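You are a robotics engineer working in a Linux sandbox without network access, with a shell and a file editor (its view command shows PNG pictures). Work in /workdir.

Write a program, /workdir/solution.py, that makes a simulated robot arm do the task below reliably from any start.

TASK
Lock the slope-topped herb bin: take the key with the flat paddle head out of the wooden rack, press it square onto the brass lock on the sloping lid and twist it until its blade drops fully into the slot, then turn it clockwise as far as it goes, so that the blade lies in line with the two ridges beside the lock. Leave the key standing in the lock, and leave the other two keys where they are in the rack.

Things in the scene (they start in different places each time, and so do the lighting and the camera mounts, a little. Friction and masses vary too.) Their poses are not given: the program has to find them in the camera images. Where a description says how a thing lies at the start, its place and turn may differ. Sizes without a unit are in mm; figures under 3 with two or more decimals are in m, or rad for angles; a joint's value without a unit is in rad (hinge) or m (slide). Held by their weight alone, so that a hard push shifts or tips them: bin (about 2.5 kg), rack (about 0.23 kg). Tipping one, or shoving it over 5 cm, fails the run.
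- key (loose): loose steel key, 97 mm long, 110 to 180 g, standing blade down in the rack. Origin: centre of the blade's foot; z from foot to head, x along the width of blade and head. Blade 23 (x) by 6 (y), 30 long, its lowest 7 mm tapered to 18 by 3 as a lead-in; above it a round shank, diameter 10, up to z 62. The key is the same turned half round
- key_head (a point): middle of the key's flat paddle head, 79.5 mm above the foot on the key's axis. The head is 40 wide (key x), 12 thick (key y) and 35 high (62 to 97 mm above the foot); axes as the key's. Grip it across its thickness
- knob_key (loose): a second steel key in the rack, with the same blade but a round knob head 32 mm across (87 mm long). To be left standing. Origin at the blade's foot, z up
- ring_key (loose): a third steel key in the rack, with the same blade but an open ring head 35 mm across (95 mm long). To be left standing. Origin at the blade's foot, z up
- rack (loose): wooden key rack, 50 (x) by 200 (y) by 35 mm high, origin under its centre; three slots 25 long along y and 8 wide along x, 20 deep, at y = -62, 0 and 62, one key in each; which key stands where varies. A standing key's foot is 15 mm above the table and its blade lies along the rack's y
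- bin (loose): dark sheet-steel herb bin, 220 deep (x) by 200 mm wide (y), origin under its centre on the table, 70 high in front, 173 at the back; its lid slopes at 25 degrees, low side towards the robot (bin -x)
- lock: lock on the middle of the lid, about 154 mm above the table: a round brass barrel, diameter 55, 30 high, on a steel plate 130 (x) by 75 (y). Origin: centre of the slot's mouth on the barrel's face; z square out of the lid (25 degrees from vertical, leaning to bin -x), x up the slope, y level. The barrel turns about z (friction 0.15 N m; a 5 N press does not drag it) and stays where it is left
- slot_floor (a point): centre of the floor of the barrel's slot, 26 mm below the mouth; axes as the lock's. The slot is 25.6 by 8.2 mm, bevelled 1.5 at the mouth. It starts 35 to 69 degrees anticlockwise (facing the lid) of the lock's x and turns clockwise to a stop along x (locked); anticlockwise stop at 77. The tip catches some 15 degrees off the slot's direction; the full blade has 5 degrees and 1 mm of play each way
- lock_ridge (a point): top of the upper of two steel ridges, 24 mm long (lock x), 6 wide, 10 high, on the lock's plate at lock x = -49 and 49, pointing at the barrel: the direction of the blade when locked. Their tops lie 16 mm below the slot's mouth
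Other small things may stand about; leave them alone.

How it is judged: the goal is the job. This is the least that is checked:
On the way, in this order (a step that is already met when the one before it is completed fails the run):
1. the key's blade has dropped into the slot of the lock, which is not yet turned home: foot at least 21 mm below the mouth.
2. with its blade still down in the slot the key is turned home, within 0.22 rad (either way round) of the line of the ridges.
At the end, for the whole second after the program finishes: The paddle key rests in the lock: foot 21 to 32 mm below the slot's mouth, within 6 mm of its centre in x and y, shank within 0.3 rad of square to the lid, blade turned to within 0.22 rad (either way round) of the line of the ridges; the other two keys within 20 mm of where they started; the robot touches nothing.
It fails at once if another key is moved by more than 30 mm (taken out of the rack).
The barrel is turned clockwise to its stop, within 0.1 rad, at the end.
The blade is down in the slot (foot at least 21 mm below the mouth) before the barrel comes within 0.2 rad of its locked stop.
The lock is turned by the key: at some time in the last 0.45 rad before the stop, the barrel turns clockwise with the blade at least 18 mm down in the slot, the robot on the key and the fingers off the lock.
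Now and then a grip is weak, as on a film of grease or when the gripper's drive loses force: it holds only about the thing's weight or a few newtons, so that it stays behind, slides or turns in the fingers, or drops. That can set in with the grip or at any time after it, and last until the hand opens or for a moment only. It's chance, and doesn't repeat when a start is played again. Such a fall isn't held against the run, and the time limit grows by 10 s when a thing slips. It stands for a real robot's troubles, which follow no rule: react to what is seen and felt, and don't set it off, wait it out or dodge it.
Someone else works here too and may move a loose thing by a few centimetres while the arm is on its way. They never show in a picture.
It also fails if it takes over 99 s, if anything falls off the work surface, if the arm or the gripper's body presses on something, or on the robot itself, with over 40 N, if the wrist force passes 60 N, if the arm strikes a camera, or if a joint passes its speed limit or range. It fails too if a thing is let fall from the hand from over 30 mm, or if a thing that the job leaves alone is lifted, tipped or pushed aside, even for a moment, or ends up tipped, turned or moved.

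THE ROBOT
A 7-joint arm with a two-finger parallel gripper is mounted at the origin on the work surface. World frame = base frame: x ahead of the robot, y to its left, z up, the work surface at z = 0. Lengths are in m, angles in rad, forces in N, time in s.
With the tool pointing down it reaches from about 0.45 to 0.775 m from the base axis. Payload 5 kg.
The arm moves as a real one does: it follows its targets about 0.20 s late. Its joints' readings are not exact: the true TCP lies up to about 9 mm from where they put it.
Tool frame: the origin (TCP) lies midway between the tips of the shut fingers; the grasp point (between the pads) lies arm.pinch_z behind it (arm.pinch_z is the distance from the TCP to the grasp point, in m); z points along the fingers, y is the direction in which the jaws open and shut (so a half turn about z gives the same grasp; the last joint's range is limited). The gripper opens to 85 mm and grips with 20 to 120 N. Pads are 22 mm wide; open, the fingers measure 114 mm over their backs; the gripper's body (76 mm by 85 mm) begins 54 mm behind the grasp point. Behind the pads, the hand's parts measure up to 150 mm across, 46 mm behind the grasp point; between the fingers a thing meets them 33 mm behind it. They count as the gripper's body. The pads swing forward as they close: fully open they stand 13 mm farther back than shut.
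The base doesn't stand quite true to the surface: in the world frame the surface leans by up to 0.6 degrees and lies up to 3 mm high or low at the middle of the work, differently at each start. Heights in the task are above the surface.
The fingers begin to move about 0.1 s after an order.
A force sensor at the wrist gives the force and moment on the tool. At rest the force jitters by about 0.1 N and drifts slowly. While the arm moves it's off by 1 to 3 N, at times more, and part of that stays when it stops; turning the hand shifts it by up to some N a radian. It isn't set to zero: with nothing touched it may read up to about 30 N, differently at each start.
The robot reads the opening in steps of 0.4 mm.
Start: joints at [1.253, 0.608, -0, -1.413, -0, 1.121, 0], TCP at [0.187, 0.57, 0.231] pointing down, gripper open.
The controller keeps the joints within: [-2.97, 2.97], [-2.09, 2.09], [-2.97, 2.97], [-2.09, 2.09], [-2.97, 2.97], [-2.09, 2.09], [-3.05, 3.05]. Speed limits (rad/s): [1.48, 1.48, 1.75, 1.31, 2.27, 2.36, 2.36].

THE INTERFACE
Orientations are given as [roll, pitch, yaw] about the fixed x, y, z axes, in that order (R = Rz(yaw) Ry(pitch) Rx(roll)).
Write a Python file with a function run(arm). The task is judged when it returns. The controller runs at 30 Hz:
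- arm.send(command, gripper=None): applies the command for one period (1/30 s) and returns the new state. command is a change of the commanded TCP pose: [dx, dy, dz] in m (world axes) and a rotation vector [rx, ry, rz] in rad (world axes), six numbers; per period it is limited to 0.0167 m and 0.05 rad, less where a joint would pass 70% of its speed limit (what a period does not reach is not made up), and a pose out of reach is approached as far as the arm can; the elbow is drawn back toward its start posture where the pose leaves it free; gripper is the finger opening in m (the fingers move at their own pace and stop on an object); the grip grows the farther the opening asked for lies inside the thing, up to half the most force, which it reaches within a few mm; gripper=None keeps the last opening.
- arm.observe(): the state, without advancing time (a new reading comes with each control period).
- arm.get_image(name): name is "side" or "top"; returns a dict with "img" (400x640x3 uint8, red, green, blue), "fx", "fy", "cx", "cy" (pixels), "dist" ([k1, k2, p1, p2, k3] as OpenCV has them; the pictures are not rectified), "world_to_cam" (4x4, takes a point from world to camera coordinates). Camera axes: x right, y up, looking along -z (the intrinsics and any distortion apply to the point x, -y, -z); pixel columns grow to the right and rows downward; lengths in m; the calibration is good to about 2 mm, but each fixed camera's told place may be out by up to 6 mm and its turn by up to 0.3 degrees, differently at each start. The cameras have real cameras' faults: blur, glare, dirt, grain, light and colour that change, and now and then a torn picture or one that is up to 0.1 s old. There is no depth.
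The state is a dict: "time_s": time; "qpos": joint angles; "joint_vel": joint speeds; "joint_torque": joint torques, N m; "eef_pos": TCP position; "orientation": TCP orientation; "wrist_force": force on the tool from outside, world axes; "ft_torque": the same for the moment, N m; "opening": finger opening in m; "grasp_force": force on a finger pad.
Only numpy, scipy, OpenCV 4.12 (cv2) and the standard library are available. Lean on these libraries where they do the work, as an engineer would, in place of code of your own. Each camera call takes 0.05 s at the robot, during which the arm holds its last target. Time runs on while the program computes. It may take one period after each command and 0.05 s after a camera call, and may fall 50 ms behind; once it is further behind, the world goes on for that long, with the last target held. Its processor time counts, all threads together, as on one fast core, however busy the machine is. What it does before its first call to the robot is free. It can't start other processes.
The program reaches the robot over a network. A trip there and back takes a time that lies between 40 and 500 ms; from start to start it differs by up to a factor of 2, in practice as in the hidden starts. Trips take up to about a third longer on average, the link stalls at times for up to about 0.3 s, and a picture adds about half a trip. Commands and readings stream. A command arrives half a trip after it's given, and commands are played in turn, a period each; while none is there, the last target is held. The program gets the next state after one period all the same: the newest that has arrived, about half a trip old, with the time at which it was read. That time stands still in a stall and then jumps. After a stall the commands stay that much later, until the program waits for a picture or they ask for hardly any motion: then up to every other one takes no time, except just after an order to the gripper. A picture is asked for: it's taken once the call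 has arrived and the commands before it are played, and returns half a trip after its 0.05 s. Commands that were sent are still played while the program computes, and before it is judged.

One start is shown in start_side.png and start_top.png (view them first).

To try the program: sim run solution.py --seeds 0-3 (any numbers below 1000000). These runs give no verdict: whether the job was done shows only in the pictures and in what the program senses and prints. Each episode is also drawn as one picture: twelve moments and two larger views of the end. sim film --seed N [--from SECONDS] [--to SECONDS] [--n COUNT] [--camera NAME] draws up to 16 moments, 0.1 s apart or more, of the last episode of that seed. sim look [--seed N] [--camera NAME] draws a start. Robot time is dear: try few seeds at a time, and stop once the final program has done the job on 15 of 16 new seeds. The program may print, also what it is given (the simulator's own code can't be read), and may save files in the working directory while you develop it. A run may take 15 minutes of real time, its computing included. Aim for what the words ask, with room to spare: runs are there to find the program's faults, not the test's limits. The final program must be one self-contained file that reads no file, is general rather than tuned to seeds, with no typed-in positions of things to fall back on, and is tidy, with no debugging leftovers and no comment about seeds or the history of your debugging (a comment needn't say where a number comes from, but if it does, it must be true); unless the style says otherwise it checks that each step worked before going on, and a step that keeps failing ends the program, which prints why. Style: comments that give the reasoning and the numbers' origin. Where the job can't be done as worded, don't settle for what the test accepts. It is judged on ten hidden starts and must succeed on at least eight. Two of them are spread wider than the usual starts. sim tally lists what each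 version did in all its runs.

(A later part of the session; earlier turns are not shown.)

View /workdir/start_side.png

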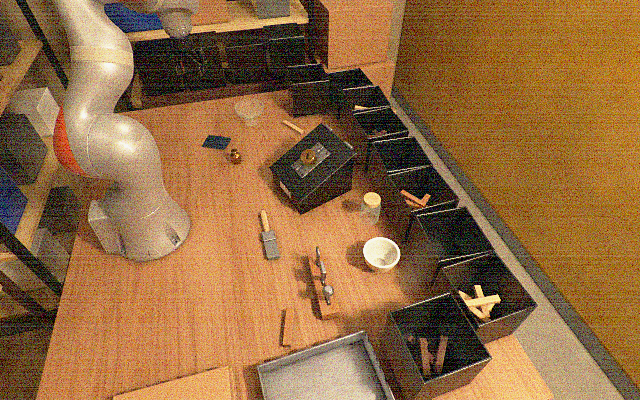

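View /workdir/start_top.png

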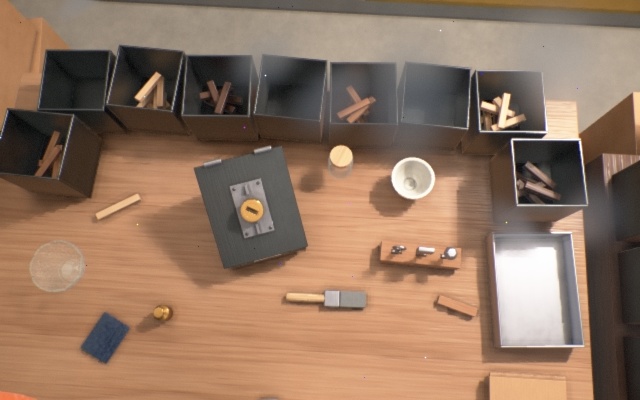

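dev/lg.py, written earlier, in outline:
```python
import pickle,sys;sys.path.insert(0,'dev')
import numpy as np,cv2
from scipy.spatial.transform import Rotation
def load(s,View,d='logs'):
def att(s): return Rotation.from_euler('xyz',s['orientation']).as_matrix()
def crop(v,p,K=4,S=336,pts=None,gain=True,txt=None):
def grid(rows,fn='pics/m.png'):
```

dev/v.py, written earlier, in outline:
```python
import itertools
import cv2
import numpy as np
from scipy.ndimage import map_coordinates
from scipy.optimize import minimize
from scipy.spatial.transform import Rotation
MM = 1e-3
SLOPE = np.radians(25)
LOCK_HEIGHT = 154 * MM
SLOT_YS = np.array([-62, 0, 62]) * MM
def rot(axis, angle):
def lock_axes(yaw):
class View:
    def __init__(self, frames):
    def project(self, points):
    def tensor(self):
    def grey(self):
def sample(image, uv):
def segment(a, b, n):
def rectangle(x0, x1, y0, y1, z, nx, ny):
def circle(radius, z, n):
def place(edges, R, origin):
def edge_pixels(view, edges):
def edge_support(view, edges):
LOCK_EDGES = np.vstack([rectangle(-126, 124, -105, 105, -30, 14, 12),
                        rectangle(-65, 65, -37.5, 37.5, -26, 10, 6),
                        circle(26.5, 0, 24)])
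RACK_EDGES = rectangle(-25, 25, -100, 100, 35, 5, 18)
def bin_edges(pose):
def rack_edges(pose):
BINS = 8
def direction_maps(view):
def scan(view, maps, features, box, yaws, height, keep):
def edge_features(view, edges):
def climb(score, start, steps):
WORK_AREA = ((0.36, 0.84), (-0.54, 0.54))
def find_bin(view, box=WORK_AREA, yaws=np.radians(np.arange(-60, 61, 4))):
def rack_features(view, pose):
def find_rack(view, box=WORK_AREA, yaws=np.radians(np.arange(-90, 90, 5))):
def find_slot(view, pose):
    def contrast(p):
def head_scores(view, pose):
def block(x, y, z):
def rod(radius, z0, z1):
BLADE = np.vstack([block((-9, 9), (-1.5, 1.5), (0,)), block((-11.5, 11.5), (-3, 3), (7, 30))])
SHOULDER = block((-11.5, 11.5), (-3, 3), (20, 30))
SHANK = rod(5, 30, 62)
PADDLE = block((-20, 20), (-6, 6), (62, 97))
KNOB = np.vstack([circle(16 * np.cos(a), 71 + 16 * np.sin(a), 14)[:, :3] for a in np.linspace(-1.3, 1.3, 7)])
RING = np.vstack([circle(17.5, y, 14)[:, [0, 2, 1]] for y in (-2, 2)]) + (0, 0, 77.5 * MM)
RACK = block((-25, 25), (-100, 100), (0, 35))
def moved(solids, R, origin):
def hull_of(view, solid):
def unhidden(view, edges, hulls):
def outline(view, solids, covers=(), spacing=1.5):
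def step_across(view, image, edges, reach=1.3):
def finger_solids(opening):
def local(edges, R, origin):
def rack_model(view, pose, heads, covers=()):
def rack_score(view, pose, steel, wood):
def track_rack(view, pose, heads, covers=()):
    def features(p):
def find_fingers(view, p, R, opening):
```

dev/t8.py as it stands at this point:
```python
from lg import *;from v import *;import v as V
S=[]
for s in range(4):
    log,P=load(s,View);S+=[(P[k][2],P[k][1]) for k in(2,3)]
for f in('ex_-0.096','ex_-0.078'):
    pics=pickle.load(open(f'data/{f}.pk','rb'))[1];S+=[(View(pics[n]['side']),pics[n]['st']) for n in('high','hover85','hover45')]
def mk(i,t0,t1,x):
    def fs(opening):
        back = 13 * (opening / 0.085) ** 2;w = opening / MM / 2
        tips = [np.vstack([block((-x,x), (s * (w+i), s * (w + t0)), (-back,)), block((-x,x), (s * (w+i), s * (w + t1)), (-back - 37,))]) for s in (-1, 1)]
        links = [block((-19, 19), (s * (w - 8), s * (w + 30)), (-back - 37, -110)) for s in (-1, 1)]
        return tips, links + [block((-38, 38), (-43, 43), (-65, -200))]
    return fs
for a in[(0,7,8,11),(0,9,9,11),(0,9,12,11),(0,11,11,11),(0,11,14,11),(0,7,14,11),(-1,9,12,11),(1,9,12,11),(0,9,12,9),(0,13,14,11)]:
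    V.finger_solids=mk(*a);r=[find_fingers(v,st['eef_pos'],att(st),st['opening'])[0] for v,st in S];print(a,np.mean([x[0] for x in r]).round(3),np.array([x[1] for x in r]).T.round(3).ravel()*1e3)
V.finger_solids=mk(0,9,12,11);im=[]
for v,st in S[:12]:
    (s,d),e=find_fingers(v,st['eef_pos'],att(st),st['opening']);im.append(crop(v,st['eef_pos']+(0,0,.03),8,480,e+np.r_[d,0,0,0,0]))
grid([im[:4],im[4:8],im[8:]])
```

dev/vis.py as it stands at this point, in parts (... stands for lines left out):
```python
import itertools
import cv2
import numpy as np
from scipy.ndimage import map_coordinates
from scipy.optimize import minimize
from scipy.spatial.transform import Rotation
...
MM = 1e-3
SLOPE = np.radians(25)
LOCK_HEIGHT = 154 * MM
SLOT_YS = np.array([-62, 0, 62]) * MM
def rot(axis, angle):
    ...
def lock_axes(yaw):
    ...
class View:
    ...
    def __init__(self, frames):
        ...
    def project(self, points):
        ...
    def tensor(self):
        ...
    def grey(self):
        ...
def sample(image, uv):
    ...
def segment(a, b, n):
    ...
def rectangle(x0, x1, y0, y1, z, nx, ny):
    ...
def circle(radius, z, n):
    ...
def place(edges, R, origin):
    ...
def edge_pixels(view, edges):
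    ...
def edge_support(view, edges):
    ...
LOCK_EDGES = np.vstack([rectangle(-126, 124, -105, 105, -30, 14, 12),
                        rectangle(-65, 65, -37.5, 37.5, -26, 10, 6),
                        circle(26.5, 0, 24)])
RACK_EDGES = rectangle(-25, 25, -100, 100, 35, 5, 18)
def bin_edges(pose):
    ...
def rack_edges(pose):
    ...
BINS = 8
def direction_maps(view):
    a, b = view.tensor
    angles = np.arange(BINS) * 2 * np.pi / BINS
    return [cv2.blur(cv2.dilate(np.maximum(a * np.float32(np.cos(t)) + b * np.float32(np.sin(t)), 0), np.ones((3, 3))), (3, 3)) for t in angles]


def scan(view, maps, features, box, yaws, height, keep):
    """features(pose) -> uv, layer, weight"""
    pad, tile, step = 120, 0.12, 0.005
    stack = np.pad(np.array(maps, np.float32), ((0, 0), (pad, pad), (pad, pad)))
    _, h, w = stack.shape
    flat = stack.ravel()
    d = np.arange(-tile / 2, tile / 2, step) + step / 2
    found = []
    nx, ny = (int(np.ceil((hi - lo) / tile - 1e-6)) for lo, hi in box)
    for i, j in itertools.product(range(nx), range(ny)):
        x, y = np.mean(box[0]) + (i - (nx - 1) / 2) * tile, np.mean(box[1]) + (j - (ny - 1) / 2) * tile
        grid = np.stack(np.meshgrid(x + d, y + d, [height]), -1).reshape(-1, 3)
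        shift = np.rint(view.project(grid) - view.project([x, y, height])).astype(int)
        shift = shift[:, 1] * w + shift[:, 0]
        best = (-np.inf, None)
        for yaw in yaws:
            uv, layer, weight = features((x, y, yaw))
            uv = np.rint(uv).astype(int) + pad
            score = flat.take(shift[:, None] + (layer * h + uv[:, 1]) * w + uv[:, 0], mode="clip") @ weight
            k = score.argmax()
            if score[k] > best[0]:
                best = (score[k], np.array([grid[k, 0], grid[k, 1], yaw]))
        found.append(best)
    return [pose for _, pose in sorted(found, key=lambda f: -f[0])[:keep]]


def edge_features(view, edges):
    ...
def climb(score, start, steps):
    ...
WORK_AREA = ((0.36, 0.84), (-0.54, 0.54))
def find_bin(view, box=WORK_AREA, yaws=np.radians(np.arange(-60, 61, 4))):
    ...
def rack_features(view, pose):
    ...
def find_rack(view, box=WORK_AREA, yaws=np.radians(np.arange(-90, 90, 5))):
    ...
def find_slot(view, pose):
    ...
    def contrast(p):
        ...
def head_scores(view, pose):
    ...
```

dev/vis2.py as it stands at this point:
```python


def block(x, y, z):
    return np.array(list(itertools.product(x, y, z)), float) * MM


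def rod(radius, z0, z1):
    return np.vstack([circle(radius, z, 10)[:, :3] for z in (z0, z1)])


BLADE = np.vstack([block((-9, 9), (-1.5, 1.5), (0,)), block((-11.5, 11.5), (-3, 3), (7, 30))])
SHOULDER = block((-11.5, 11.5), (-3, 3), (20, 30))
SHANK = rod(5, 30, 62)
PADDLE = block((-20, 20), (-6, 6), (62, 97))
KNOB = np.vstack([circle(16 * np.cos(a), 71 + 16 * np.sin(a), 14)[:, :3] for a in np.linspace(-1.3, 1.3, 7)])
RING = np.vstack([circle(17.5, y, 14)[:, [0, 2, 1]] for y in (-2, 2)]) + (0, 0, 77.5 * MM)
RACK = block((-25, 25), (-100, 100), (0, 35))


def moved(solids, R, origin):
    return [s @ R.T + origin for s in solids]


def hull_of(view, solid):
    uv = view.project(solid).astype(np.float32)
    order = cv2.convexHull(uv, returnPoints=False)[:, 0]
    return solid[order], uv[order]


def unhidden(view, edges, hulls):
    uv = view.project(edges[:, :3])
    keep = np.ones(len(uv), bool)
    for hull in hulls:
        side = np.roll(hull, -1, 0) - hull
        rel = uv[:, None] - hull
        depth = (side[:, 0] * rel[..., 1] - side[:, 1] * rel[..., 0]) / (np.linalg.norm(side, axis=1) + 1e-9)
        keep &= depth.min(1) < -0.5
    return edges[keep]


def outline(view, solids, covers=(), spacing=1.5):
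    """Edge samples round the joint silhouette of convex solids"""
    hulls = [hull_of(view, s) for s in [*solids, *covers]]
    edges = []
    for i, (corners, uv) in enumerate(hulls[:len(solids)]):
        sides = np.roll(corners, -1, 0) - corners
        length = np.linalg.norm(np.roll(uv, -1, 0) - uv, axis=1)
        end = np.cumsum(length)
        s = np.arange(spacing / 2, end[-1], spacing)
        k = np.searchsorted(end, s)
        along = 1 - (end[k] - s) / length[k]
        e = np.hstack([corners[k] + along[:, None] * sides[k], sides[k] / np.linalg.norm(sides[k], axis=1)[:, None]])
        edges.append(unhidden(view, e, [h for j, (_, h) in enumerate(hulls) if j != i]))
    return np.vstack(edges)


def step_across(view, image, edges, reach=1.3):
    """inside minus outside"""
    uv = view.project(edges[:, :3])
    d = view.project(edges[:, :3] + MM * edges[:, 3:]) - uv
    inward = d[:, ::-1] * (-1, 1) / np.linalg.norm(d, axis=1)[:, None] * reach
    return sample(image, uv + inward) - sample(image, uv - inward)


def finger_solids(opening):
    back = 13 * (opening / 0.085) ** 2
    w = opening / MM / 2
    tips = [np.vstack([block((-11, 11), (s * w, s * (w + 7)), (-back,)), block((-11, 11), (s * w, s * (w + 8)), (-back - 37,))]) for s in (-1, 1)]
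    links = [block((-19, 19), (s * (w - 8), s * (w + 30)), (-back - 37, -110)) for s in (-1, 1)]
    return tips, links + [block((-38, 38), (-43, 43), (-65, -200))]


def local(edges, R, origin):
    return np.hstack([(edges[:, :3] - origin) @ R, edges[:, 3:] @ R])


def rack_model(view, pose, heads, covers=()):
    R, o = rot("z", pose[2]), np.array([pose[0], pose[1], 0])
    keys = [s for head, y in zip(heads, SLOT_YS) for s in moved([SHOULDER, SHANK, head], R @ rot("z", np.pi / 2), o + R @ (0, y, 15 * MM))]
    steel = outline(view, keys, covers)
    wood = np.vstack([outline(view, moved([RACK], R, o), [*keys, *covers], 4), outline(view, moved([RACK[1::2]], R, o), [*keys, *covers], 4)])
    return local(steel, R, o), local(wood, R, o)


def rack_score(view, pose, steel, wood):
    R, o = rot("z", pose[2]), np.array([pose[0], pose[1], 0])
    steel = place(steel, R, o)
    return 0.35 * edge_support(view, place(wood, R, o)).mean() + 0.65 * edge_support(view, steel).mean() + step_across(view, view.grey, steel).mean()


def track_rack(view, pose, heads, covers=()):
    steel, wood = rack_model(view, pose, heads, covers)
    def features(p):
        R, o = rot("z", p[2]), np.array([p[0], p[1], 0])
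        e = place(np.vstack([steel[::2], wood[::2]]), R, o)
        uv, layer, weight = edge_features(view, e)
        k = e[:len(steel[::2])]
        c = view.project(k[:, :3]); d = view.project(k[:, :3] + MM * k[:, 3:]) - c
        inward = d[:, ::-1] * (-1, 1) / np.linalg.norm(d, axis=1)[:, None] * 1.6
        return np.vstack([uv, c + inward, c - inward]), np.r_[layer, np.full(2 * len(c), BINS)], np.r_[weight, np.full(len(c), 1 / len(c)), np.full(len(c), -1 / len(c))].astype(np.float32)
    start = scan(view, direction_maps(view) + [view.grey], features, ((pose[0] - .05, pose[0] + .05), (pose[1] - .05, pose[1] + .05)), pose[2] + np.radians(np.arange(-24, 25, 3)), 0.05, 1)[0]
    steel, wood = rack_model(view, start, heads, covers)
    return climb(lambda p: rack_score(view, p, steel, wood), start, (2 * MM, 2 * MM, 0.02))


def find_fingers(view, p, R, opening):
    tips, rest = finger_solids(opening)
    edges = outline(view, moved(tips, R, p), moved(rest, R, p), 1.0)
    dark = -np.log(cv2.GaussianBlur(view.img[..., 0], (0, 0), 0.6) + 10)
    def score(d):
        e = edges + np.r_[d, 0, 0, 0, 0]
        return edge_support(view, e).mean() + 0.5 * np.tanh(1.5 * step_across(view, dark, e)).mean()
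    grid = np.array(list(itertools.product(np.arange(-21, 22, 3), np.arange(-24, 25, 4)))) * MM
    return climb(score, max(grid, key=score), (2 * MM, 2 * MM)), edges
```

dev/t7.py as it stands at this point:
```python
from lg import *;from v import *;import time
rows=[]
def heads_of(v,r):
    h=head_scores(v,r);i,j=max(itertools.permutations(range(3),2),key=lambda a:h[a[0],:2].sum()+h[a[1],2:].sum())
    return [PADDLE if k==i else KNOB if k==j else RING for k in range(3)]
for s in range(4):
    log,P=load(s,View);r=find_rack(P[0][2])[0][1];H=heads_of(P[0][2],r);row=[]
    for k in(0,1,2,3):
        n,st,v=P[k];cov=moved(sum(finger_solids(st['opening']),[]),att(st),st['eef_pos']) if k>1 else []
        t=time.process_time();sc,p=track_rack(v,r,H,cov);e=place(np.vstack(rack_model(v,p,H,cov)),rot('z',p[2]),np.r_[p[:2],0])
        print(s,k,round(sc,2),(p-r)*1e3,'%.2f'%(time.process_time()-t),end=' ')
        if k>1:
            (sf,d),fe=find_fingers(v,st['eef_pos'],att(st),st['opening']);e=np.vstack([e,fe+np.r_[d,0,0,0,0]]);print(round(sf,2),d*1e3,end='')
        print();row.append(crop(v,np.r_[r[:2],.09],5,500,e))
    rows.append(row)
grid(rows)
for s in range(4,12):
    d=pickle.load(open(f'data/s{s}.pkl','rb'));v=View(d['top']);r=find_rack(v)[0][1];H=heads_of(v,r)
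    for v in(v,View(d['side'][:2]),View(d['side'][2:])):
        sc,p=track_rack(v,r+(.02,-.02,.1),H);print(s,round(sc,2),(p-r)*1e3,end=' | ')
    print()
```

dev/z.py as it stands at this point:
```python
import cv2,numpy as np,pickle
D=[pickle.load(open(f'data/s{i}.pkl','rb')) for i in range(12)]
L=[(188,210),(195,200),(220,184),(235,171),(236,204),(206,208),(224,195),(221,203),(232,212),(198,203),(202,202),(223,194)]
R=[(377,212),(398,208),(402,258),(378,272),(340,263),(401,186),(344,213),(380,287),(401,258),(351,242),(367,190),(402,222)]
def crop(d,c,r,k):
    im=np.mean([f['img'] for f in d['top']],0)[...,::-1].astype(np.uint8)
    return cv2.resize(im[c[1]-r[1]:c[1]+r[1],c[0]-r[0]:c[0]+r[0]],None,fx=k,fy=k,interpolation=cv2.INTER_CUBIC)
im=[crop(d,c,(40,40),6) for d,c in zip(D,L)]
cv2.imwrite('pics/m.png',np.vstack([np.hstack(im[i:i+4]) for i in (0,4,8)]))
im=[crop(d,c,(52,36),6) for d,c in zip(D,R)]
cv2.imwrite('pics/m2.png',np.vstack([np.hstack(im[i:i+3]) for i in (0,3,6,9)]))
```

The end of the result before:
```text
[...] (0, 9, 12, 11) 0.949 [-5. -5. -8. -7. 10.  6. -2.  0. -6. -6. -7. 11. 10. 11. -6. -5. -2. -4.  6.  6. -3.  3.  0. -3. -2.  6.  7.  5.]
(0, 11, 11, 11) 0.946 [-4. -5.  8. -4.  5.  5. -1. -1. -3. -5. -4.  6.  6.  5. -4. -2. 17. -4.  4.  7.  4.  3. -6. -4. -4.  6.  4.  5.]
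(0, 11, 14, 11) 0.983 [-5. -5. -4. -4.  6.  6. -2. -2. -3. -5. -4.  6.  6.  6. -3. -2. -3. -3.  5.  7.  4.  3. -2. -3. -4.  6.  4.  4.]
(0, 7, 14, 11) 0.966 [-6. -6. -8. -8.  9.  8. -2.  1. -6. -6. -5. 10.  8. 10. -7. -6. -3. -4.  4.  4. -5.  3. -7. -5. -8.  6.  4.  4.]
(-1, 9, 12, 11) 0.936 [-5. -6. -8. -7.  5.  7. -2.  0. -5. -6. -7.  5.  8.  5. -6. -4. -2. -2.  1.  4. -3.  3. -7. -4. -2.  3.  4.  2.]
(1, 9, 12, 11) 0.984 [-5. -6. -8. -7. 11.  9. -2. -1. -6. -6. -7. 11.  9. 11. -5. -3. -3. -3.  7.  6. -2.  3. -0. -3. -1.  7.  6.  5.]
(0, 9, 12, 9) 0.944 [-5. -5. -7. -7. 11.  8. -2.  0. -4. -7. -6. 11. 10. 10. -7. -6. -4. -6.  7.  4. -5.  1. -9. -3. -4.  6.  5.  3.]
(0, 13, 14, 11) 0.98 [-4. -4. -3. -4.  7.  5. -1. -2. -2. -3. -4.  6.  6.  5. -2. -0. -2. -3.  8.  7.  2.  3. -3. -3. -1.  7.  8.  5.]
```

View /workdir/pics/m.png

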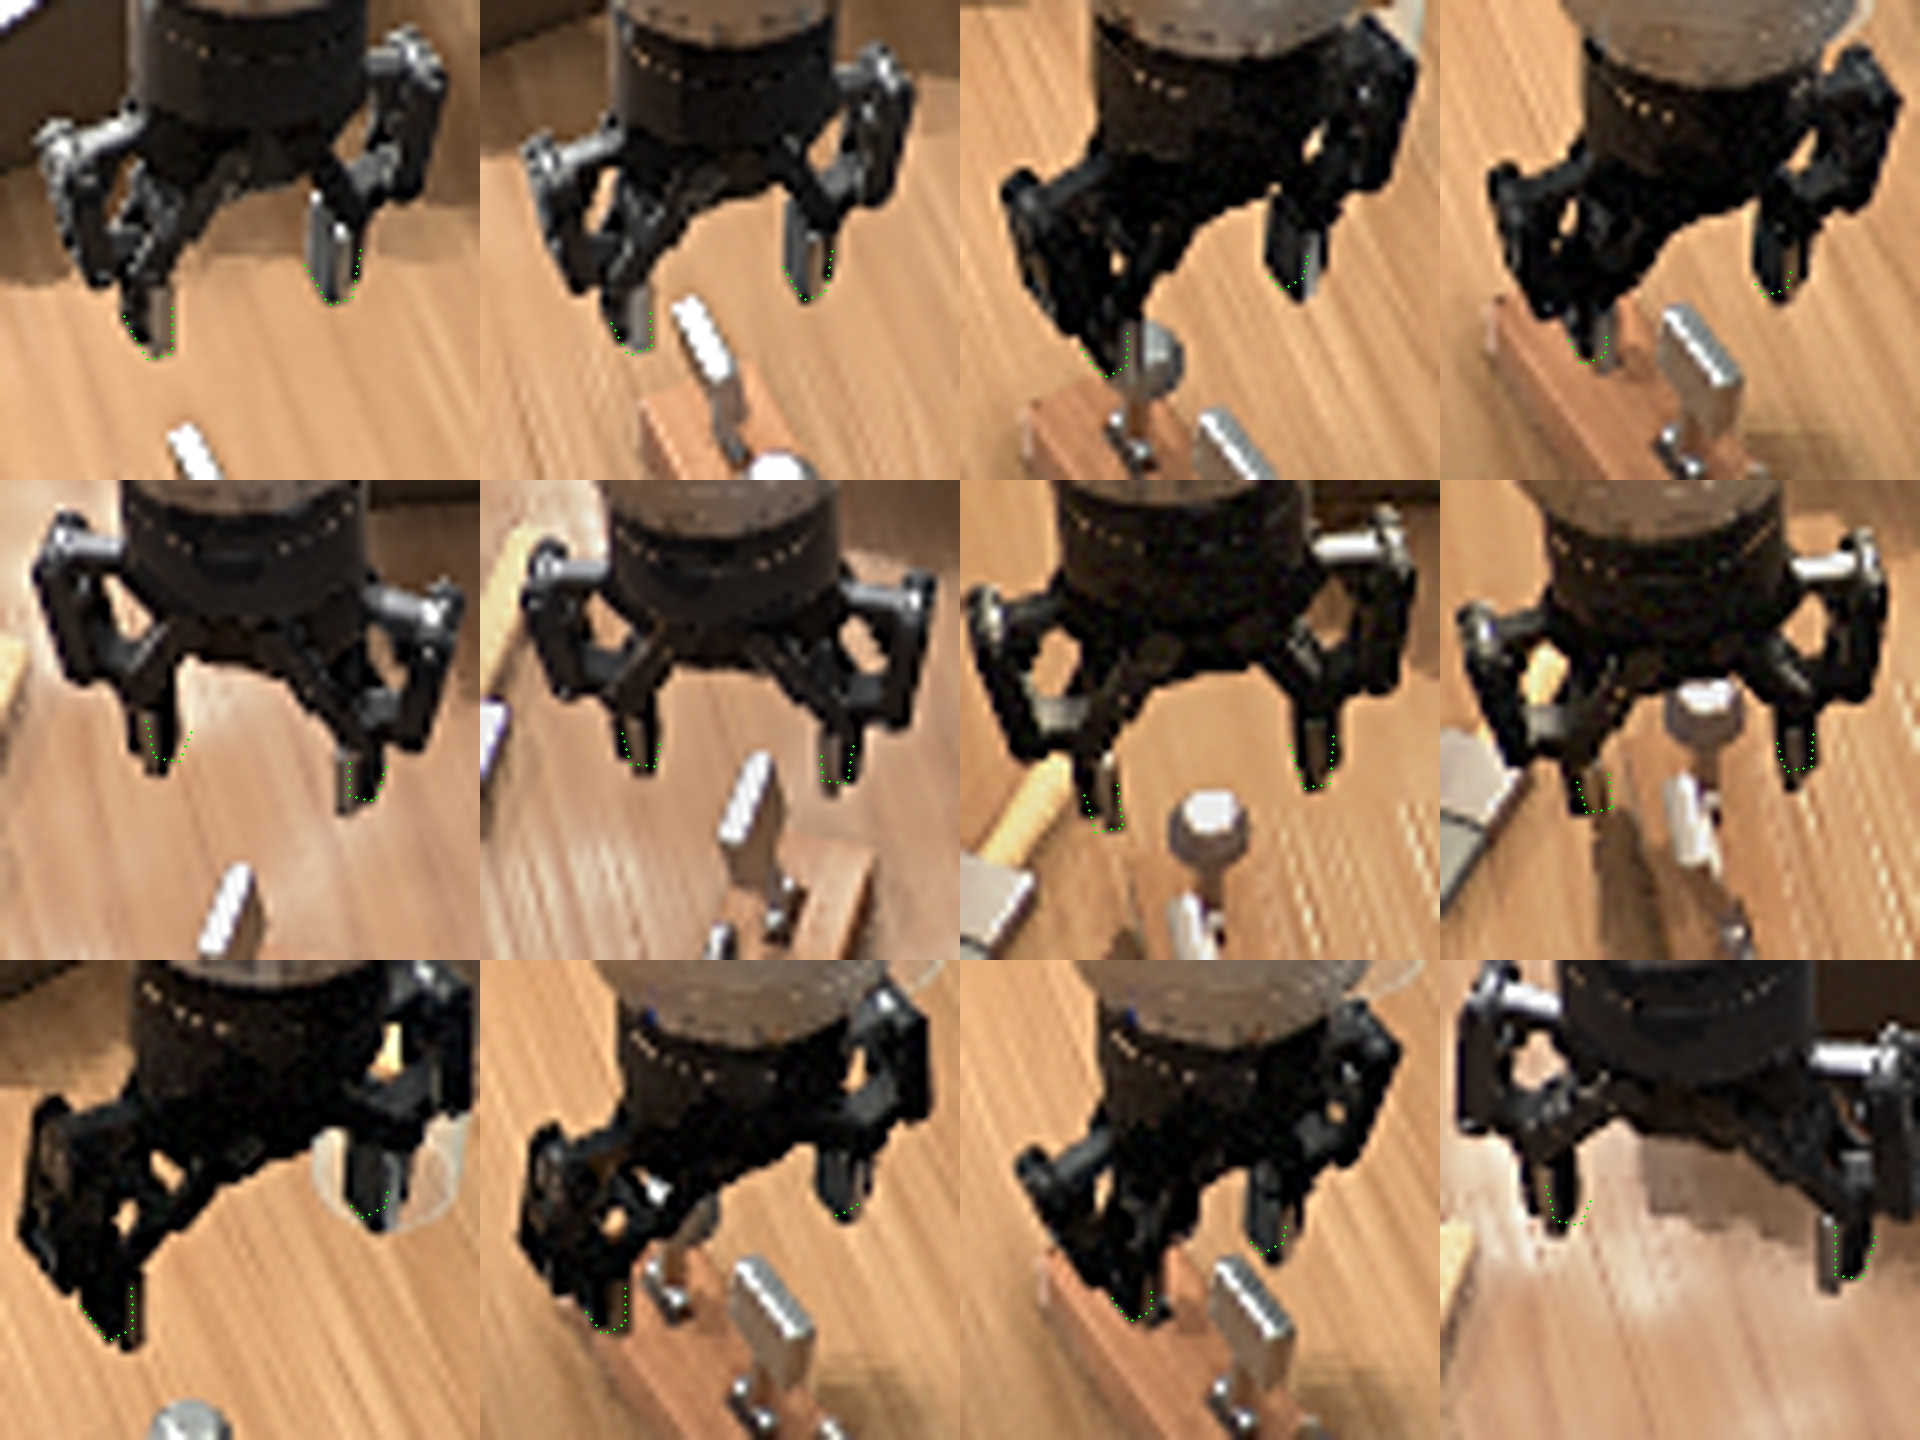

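```bash
cd /workdir; python3 - <<'E'
s=open('dev/t8.py').read()
a=s.index('def mk');b=s.index("for v,st in S[:12]")
s=s[:a]+'''def mk(t0,t1,x,b,bk=13):
    def fs(opening):
        back = bk * (opening / 0.085) ** 2.5;w = opening / MM / 2
        tips = [np.vstack([block((-11,11), (s * w, s * (w + t0)), (-back,-back-37)), block((-x,x), (s * w, s * (w + t1)), (-back-b,-back - 37,))]) for s in (-1, 1)]
        links = [np.vstack([block((-11, 11), (s * w, s * (w + 26)), (-back - 40,)),block((-19, 19), (s * (w - 25), s * (w + 34)), (-back - 70,-110))]) for s in (-1, 1)]
        return tips, links + [block((-38, 38), (-43, 43), (-73, -200))]
    return fs
for a in[(7,14,11,0),(7,14,11,6),(7,14,11,12),(7,14,7,0),(7,14,7,6),(7,14,7,12),(7,15.5,7,6),(9,14,7,12),(7,12.5,7,6)]:
    V.finger_solids=mk(*a);r=[find_fingers(v,st['eef_pos'],att(st),st['opening'])[0] for v,st in S];print(a,np.mean([x[0] for x in r]).round(3),np.array([x[1] for x in r]).T.round(3).ravel()*1e3)
V.finger_solids=mk(7,14,7,6);im=[]
'''+s[b:]
open('dev/t8.py','w').write(s)
E
python3 dev/t8.py
```

View /workdir/pics/m.png

```text
(7, 14, 11, 0) 0.999 [-3. -4. -3. -3.  5.  5. -1. -1. -3. -3. -3.  5.  6.  5. -1. -1. -1. -3.  6.  7.  3.  3. -3. -3. -4.  6.  7.  5.]
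(7, 14, 11, 6) 1.117 [-4. -5. -4. -4.  5.  5. -1. -2. -4. -5. -4.  5.  5.  4. -3. -3. -4. -5.  4.  4. -3.  2. -5. -5. -4.  4.  3.  3.]
(7, 14, 11, 12) 1.144 [-5. -6. -5. -5.  5.  4. -1. -2. -4. -5. -5.  4.  4.  4. -5. -4. -5. -6.  3.  2. -3. -1. -6. -5. -6.  2.  1.  1.]
(7, 14, 7, 0) 1.081 [-4. -4. -3. -3.  5.  5. -1. -1. -3. -4. -3.  4.  4.  4. -3. -2. -2. -6.  4.  5. -2.  2. -6. -4. -5.  4.  4.  3.]
(7, 14, 7, 6) 1.123 [-4. -5. -4. -4.  4.  4. -2. -1. -4. -5. -3.  4.  4.  4. -5. -5. -5. -7.  1.  2. -2. -1. -7. -6. -6.  2.  1.  1.]
(7, 14, 7, 12) 1.104 [-5. -5. -5. -5.  4.  4. -2. -2. -4. -5. -4.  4.  4.  4. -6. -5. -8. -8.  1.  1. -4. -2. -7. -7. -7.  2.  1.  1.]
(7, 15.5, 7, 6) 1.1 [-4. -4. -4. -4.  4.  4. -1. -1. -4. -4. -4.  3.  4.  4. -4. -4. -4. -6.  2.  2. -3. -1. -6. -6. -5.  3.  2.  2.]
(9, 14, 7, 12) 1.059 [-5. -5. -4. -4.  4.  5. -2. -1. -4. -5. -4.  4.  4.  4. -6. -5. -5. -7.  3.  5. -3. -1. -6. -5. -6.  2.  1.  2.]
(7, 12.5, 7, 6) 1.104 [-4. -5. -5. -4.  4.  4. -1. -1. -4. -5. -4.  4.  4.  4. -6. -5. -5. -7.  2.  2. -3. -1. -7. -5. -6.  3.  2.  1.]
```

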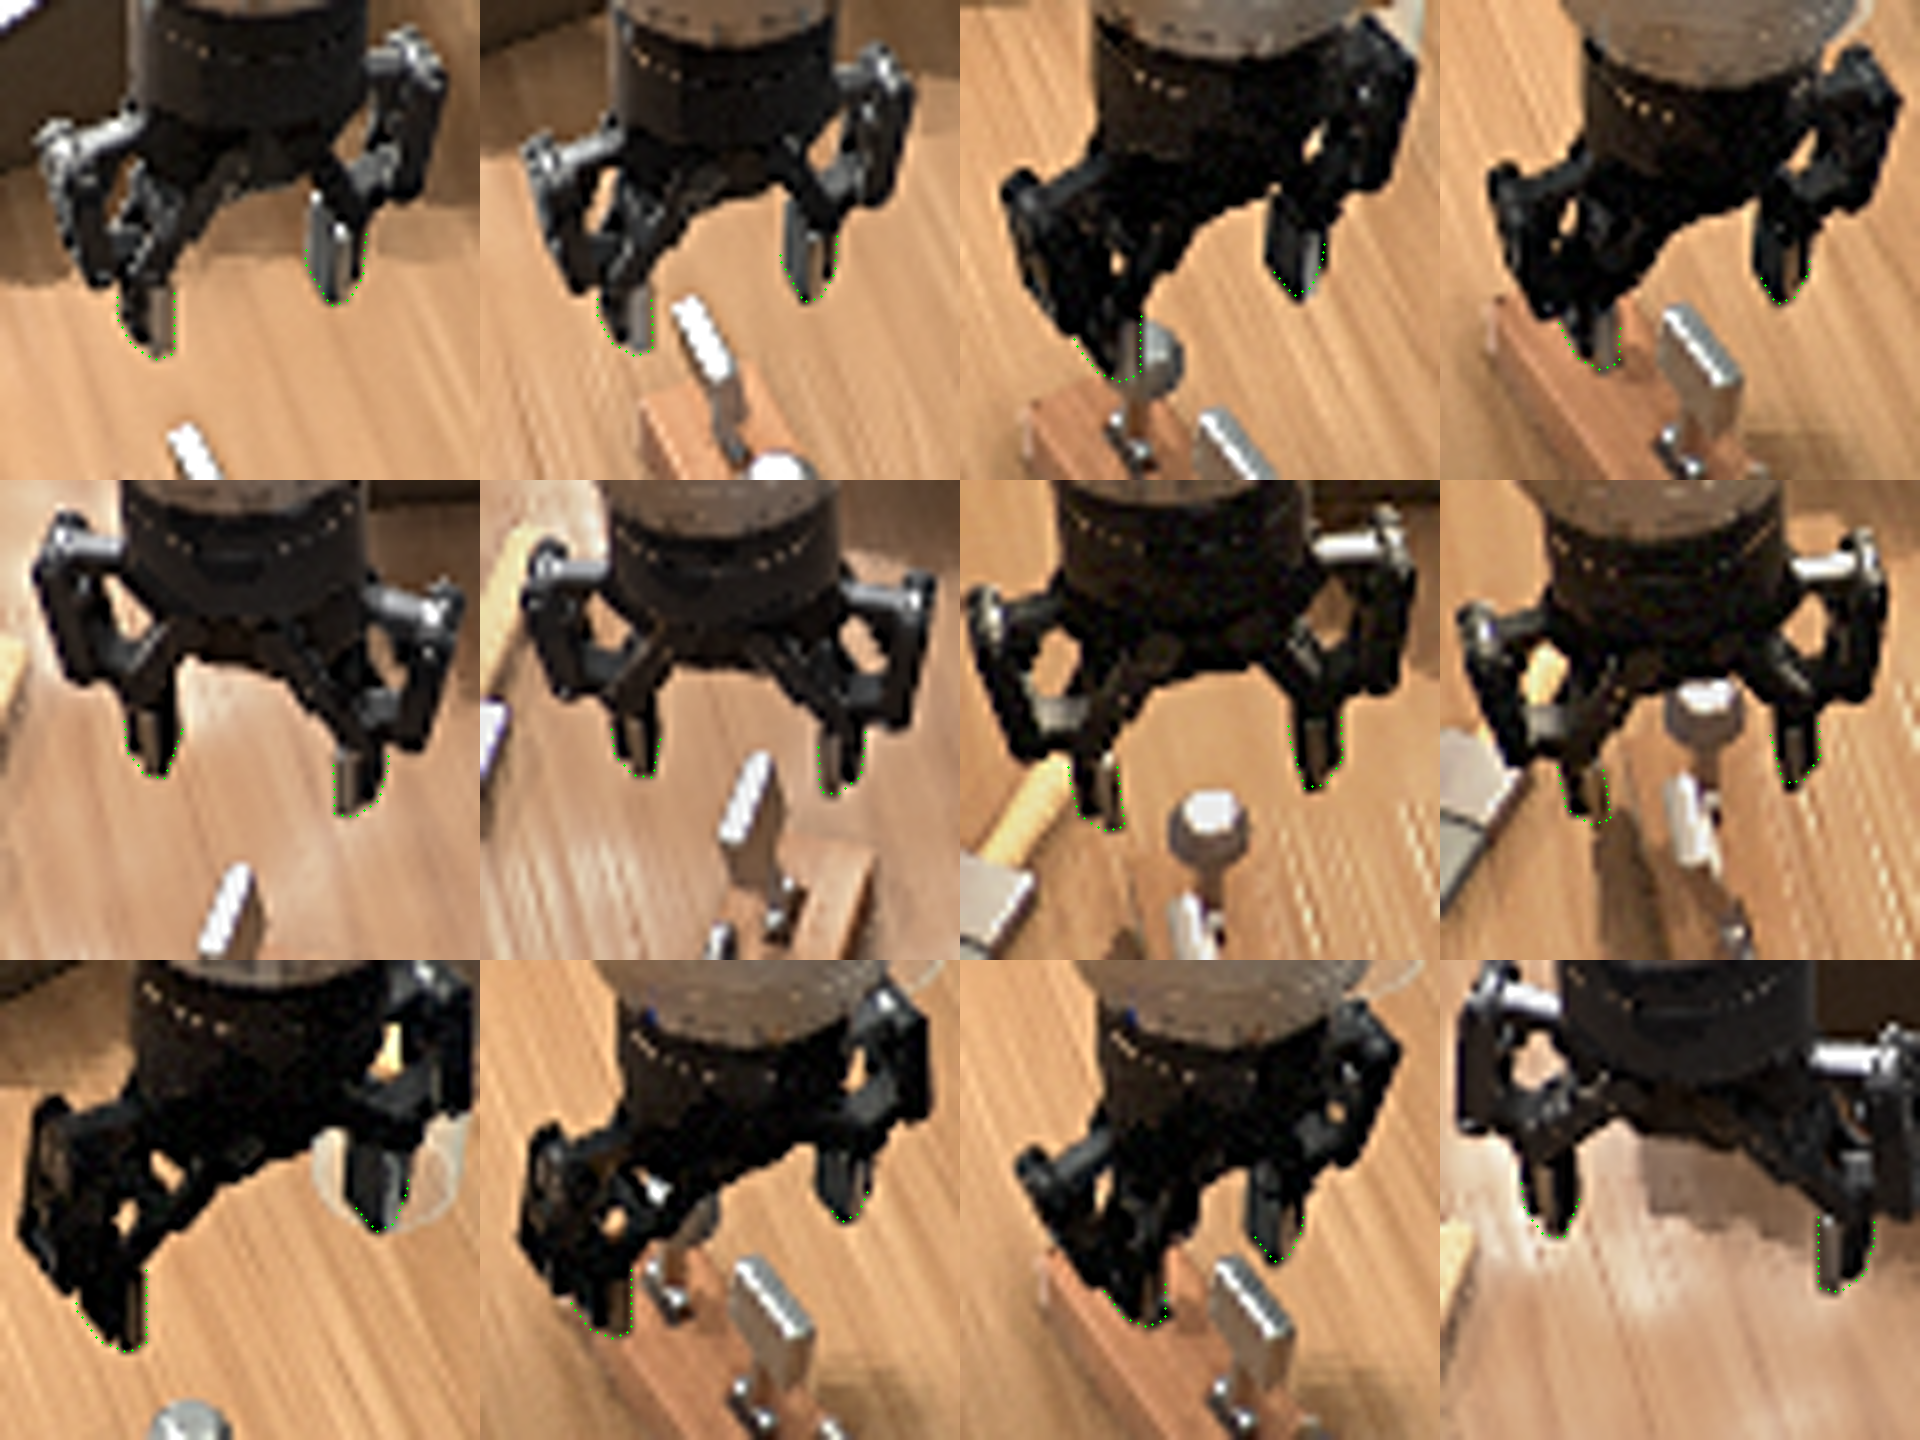

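```bash
cd /workdir; python3 - <<'E'
s=open('dev/vis.py').read()
s=s.replace("def scan(view, maps, features, box, yaws, height, keep):","def scan(view, maps, features, box, yaws, height, keep, combine=None):")
s=s.replace("            k = score.argmax()\n","            if combine:\n                score = combine(score)\n            k = score.argmax()\n")
open('dev/vis.py','w').write(s)
s=open('dev/vis2.py').read()
s=s[:s.index('def step_across')]+'''def flanks(view, edges, reach):
    uv = view.project(edges[:, :3])
    d = view.project(edges[:, :3] + MM * edges[:, 3:]) - uv
    inward = d[:, ::-1] * (-1, 1) / np.linalg.norm(d, axis=1)[:, None] * reach
    return uv + inward, uv - inward


def step_across(view, image, edges):
    inside, outside = flanks(view, edges, 1.3)
    return sample(image, inside) - sample(image, outside)


def hand_solids(opening):
    tip, w = -13 * (opening / 0.085) ** 2.5, opening / MM / 2
    fingers = [np.vstack([block((-11, 11), (s * w, s * (w + 7)), (tip,)), block((-11, 11), (s * w, s * (w + 14)), (tip - 11, tip - 37))]) for s in (-1, 1)]
    links = [np.vstack([block((-11, 11), (s * w, s * (w + 26)), (tip - 40,)), block((-19, 19), (s * (w - 25), s * (w + 34)), (tip - 70, -110))]) for s in (-1, 1)]
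    return fingers + links + [block((-38, 38), (-43, 43), (-73, -200))]


def local(edges, R, origin):
    return np.hstack([(edges[:, :3] - origin) @ R, edges[:, 3:] @ R])


LEAN = 0.15


def leaning(edges, lean):
    out = edges.copy()
    out[:, 0] += lean * (edges[:, 2] - 28.5 * MM)
    return out


def rack_frame(pose):
    return rot("z", pose[2]), np.array([pose[0], pose[1], 0])


def rack_model(view, pose, heads, covers):
    R, o = rack_frame(pose)
    keys = [moved([SHOULDER, SHANK, head], R @ rot("z", np.pi / 2), o + R @ (0, y, 15 * MM)) for head, y in zip(heads, SLOT_YS)]
    wood = np.vstack([outline(view, moved([part], R, o), covers, 4) for part in (RACK, RACK[1::2])])
    return [local(e, R, o) for e in [wood] + [outline(view, key, covers) for key in keys]]


def track_rack(view, pose, heads, covers=()):
    wood, *keys = rack_model(view, pose, heads, covers)
    parts = [leaning(k[::2], lean) for k in keys for lean in (-LEAN, 0, LEAN)]
    steel = np.vstack(parts)
    member = np.repeat(np.eye(10)[1:], [len(k) for k in parts], 0) * 3 / len(steel)
    weight = np.vstack([np.tile(np.eye(10)[0] * 0.6 / len(wood), (len(wood), 1)), 0.6 * member, member, -member]).astype(np.float32)

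    def features(p):
        edges = place(np.vstack([wood, steel]), *rack_frame(p))
        uv, layer, _ = edge_features(view, edges)
        return np.vstack([uv, *flanks(view, edges[len(wood):], 1.6)]), np.r_[layer, np.full(2 * len(steel), BINS)], weight

    start = scan(view, direction_maps(view) + [view.grey], features, ((pose[0] - .05, pose[0] + .05), (pose[1] - .05, pose[1] + .05)),
                 pose[2] + np.radians(np.arange(-24, 25, 3)), 0.05, 1, lambda s: s[:, 0] + s[:, 1:].reshape(-1, 3, 3).max(2).sum(1))[0]
    wood, *keys = rack_model(view, start, heads, covers)

    def score(p):
        frame = rack_frame(p)
        steel = place(np.vstack([leaning(k, lean) for k, lean in zip(keys, np.clip(p[3:], -LEAN, LEAN))]), *frame)
        return 0.6 * edge_support(view, place(wood, *frame)).mean() + 0.6 * edge_support(view, steel).mean() + step_across(view, view.grey, steel).mean()
    start = max((np.r_[start, leans] for leans in itertools.product((-LEAN, 0, LEAN), repeat=3)), key=score)
    start[3:] *= 0.9
    return climb(score, start, (2 * MM, 2 * MM, 0.02, 0.03, 0.03, 0.03))


def find_fingers(view, p, R, opening):
    solids = moved(hand_solids(opening), R, p)
    edges = outline(view, solids[:2], solids[2:], 1.0)
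    dark = -np.log(cv2.GaussianBlur(view.img[..., 0], (0, 0), 0.6) + 10)
    def score(d):
        e = edges + np.r_[d, 0, 0, 0, 0]
        return edge_support(view, e).mean() + 0.5 * np.tanh(1.5 * step_across(view, dark, e)).mean()
    grid = np.array(list(itertools.product(np.arange(-21, 22, 3), np.arange(-24, 25, 4)))) * MM
    return climb(score, max(grid, key=score), (2 * MM, 2 * MM))


def change_map(view, before):
    a, b = (np.log(cv2.GaussianBlur(v.img, (0, 0), 0.6) + 12) for v in (view, before))
    d = a - b
    d -= np.median(d[::4, ::4], (0, 1))
    light = d.mean(2)
    return np.tanh(1.2 * np.abs(light) + 3 * np.linalg.norm(d - light[..., None], axis=2))


def find_key_in_hand(view, before, p, R, tilts=(0,)):
    K = R @ np.diag([1., -1, -1]); foot = p - K[:, 2] * 64.5 * MM
    edges = local(outline(view, moved([BLADE, SHANK, PADDLE], K, foot), moved(hand_solids(0.012), R, p), 1.0), K, foot)
    edges = edges[edges[:, 2] < 63 * MM]
    ray = (foot - view.eye) / np.linalg.norm(foot - view.eye)
    across = np.cross(ray, K[:, 2]); across /= np.linalg.norm(across)
    change = change_map(view, before)
    def E(q): return place(edges, K @ rot("y", q[2]), foot + q[0] * across + q[1] * K[:, 2])
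    def score(q):
        e = E(q)
        return edge_support(view, e).mean() - 0.3 * edge_support(before, e).mean() + step_across(view, change, e).mean()
    grid = [np.array([a * MM, b * MM, t]) for a in range(-24, 25, 3) for b in range(-36, 25, 4) for t in tilts]
    S = np.array([score(q) for q in grid]); b = grid[S.argmax()]
    second = max(s for s, q in zip(S, grid) if np.linalg.norm((q - b)[:2]) > 10 * MM)
    s, q = climb(score, b, (2 * MM, 2 * MM, 0.03))
    return s, q, second, E(q), across, ray, change
'''
open('dev/vis2.py','w').write(s)
s=open('dev/t7.py').read()
s=s.replace("sum(finger_solids(st['opening']),[])","hand_solids(st['opening'])").replace("e=place(np.vstack(rack_model(v,p,H,cov))","m=rack_model(v,p,H,cov);e=place(np.vstack([m[0]]+[leaning(a,b) for a,b in zip(m[1:],np.clip(p[3:],-LEAN,LEAN))])").replace("(p-r)*1e3","(p[:3]-r)*1e3,p[3:]").replace("(sf,d),fe=","(sf,d)=").replace("e=np.vstack([e,fe+np.r_[d,0,0,0,0]]);","")
open('dev/t7.py','w').write(s)
E
cat dev/vis.py dev/vis2.py > dev/v.py; python3 dev/t7.py
cat > dev/t9.py <<'E'
from lg import *;from v import *;import time
rows=[]
for s in range(4):
    log,P=load(s,View);row=[];b=find_bin(P[0][2])[0][1];bs=find_bin(P[5][2],((b[0]-.05,b[0]+.05),(b[1]-.05,b[1]+.05)),b[2]+np.radians(np.arange(-8,9,4)))[0][1]
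    fl=[x for x in log if x['tag']=='turn']
    for k in(4,6,7):
        n,st,v=P[k];t=time.process_time();sc,q,s2,e,ac,ray,ch=find_key_in_hand(v,P[1][2],st['eef_pos'],att(st))
        print(s,k,'%.2f %.2f'%(sc,s2),q*1e3,'%.2f'%(time.process_time()-t),end=' ')
        if fl:
            f=fl[0];nz=-att(f)[:,2];d=np.r_[bs[:2],LOCK_HEIGHT]-.0255*nz-(f['eef_pos']-nz*.0645);print('truth',np.linalg.solve(np.c_[ac,nz,ray],d)*1e3,end='')
        print();c=st['eef_pos']+att(st)[:,2]*.04;row.append(crop(v,c,7,329,e));v.img=np.repeat(ch[...,None]*255,3,2);row.append(crop(v,c,7,329))
    rows.append(row)
grid(rows,'pics/m2.png')
E
python3 dev/t9.py
```

View /workdir/pics/m2.png

```text
0 0 0.99 [-0.01 -1.99  4.23] [0.03 0.02 0.01] 0.86 
0 1 1.04 [-7.58 -2.09  2.21] [ 0.02  0.03 -0.07] 0.88 
0 2 1.04 [-7.22 -1.73  2.45] [-0.06 -0.14 -0.15] 0.93 1.09 [-4.97 -4.61]
0 3 1.04 [-7.27 -1.84  2.15] [-0.06 -0.13 -0.15] 0.92 1.08 [-5.7  -3.87]
1 0 0.99 [  1.31  -0.72 -14.37] [0.03 0.02 0.02] 0.79 
1 1 1.02 [  5.72 -12.32  -4.01] [0.04 0.04 0.07] 0.95 
1 2 0.91 [  7.35 -12.57 -28.03] [-0.02  0.09  0.09] 0.87 1.05 [-4.66 -5.14]
1 3 0.87 [  7.2  -12.99 -19.68] [-0.03  0.09 -0.04] 0.89 1.09 [-4.56 -6.16]
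2 0 0.83 [ 0.77 -1.17 21.6 ] [-0.09 -0.   -0.  ] 0.85 
2 1 1.07 [  2.62   4.56 -14.31] [-0.02 -0.02 -0.01] 0.86 
2 2 1.03 [1.35 4.59 4.35] [ 0.18 -0.08 -0.13] 0.78 1.2 [4.87 2.82]
2 3 1.03 [  2.06   4.14 -11.7 ] [ 0.17 -0.09 -0.15] 0.88 1.19 [4.44 2.13]
3 0 0.81 [1.28 0.57 8.69] [-0.01 -0.02  0.  ] 0.75 
3 1 0.92 [  3.24  -0.67 -27.54] [-0.01 -0.02 -0.05] 0.81 
3 2 0.88 [-3.53  0.14 16.16] [-0.02 -0.08  0.15] 0.86 1.17 [-1.35 -2.44]
3 3 0.86 [-4.83  0.26 32.46] [-0.02 -0.07  0.18] 0.81 1.08 [-1.72 -0.47]
4 1.0 [1.05 0.64 5.47] [ 0.01 -0.   -0.  ] | 4 0.77 [-2.26 -3.15  4.16] [0.04 0.03 0.06] | 4 0.72 [-2.97 -3.7  12.43] [ 0.03 -0.02  0.16] | 
5 0.9 [-1.19 -0.93 -0.65] [0.03 0.01 0.04] | 5 0.95 [-0.44  2.16 -9.18] [0.04 0.02 0.03] | 5 0.91 [  0.18   1.62 -19.81] [-0.01  0.01  0.01] | 
6 0.92 [ 1.32  0.15 -2.21] [0.05 0.01 0.03] | 6 0.88 [ 5.75  8.3  -8.54] [0.08 0.02 0.06] | 6 0.87 [5.88 8.33 0.7 ] [0.15 0.02 0.06] | 
7 0.83 [ 3.29  0.53 24.22] [-0.07 -0.02  0.02] | 7 1.01 [-1.47  4.43 -6.39] [ 0.01 -0.   -0.03] | 7 0.99 [-1.27  4.45 -8.19] [-0.04 -0.01 -0.03] | 
8 0.98 [0.8  0.41 5.08] [-0.    0.02  0.02] | 8 1.15 [-0.31  0.56 -1.38] [0.02 0.02 0.01] | 8 1.06 [-0.38  0.2  -0.09] [0.06 0.02 0.14] | 
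9 0.82 [  6.58  -0.98 -72.59] [-0.01 -0.11 -0.13] | 9 0.95 [-11.15   2.5   -0.53] [0.01 0.01 0.01] | 9 0.88 [-11.79   2.68   7.24] [ 0.02  0.01 -0.03] | 
10 0.86 [ 1.39 -0.35 -0.18] [-0.   -0.02  0.07] | 10 1.02 [-5.57  5.57  6.96] [0.05 0.07 0.03] | 10 1.03 [-5.25  5.62 -1.37] [0.04 0.06 0.16] | 
11 0.87 [ 1.38  0.51 10.71] [0.02 0.01 0.01] | 11 1.02 [8.38 2.7  7.01] [0.04 0.02 0.05] | 11 1.01 [ 8.22  2.94 12.46] [ 0.06  0.06 -0.04] | 
0 4 1.11 0.55 [-11.32  -2.74  43.59] 0.33 truth [ -8.59  -9.94 -13.94]
0 6 1.21 0.55 [-11.1   -4.01  11.59] 0.29 truth [ -8.59 -10.38 -14.22]
0 7 1.16 0.81 [ -8.47 -11.29  45.39] 0.36 truth [ -8.59 -10.71 -14.44]
1 4 0.70 0.41 [ -2.9  -10.06  46.58] 0.32 truth [ -0.81 -14.66 -23.84]
1 6 0.56 0.43 [ -2.87 -11.    27.18] 0.30 truth [ -0.81 -15.41 -24.36]
1 7 0.64 0.41 [  -0.89  -10.6  -101.44] 0.40 truth [ -0.81 -15.99 -24.77]
2 4 0.93 0.42 [18.29 -9.44  3.82] 0.41 truth [13.33 -4.9   6.9 ]
2 6 1.09 0.60 [ 17.54 -12.08  21.58] 0.39 truth [13.33 -4.68  7.03]
2 7 0.90 0.60 [13.16 -5.13 60.96] 0.40 truth [13.33 -4.51  7.13]
3 4 1.04 0.46 [ -9.86 -13.12  18.69] 0.31 
3 6 0.88 0.56 [-10.44 -13.05 -13.33] 0.21 
3 7 0.43 0.39 [-17.53 -37.91   0.84] 0.25
```

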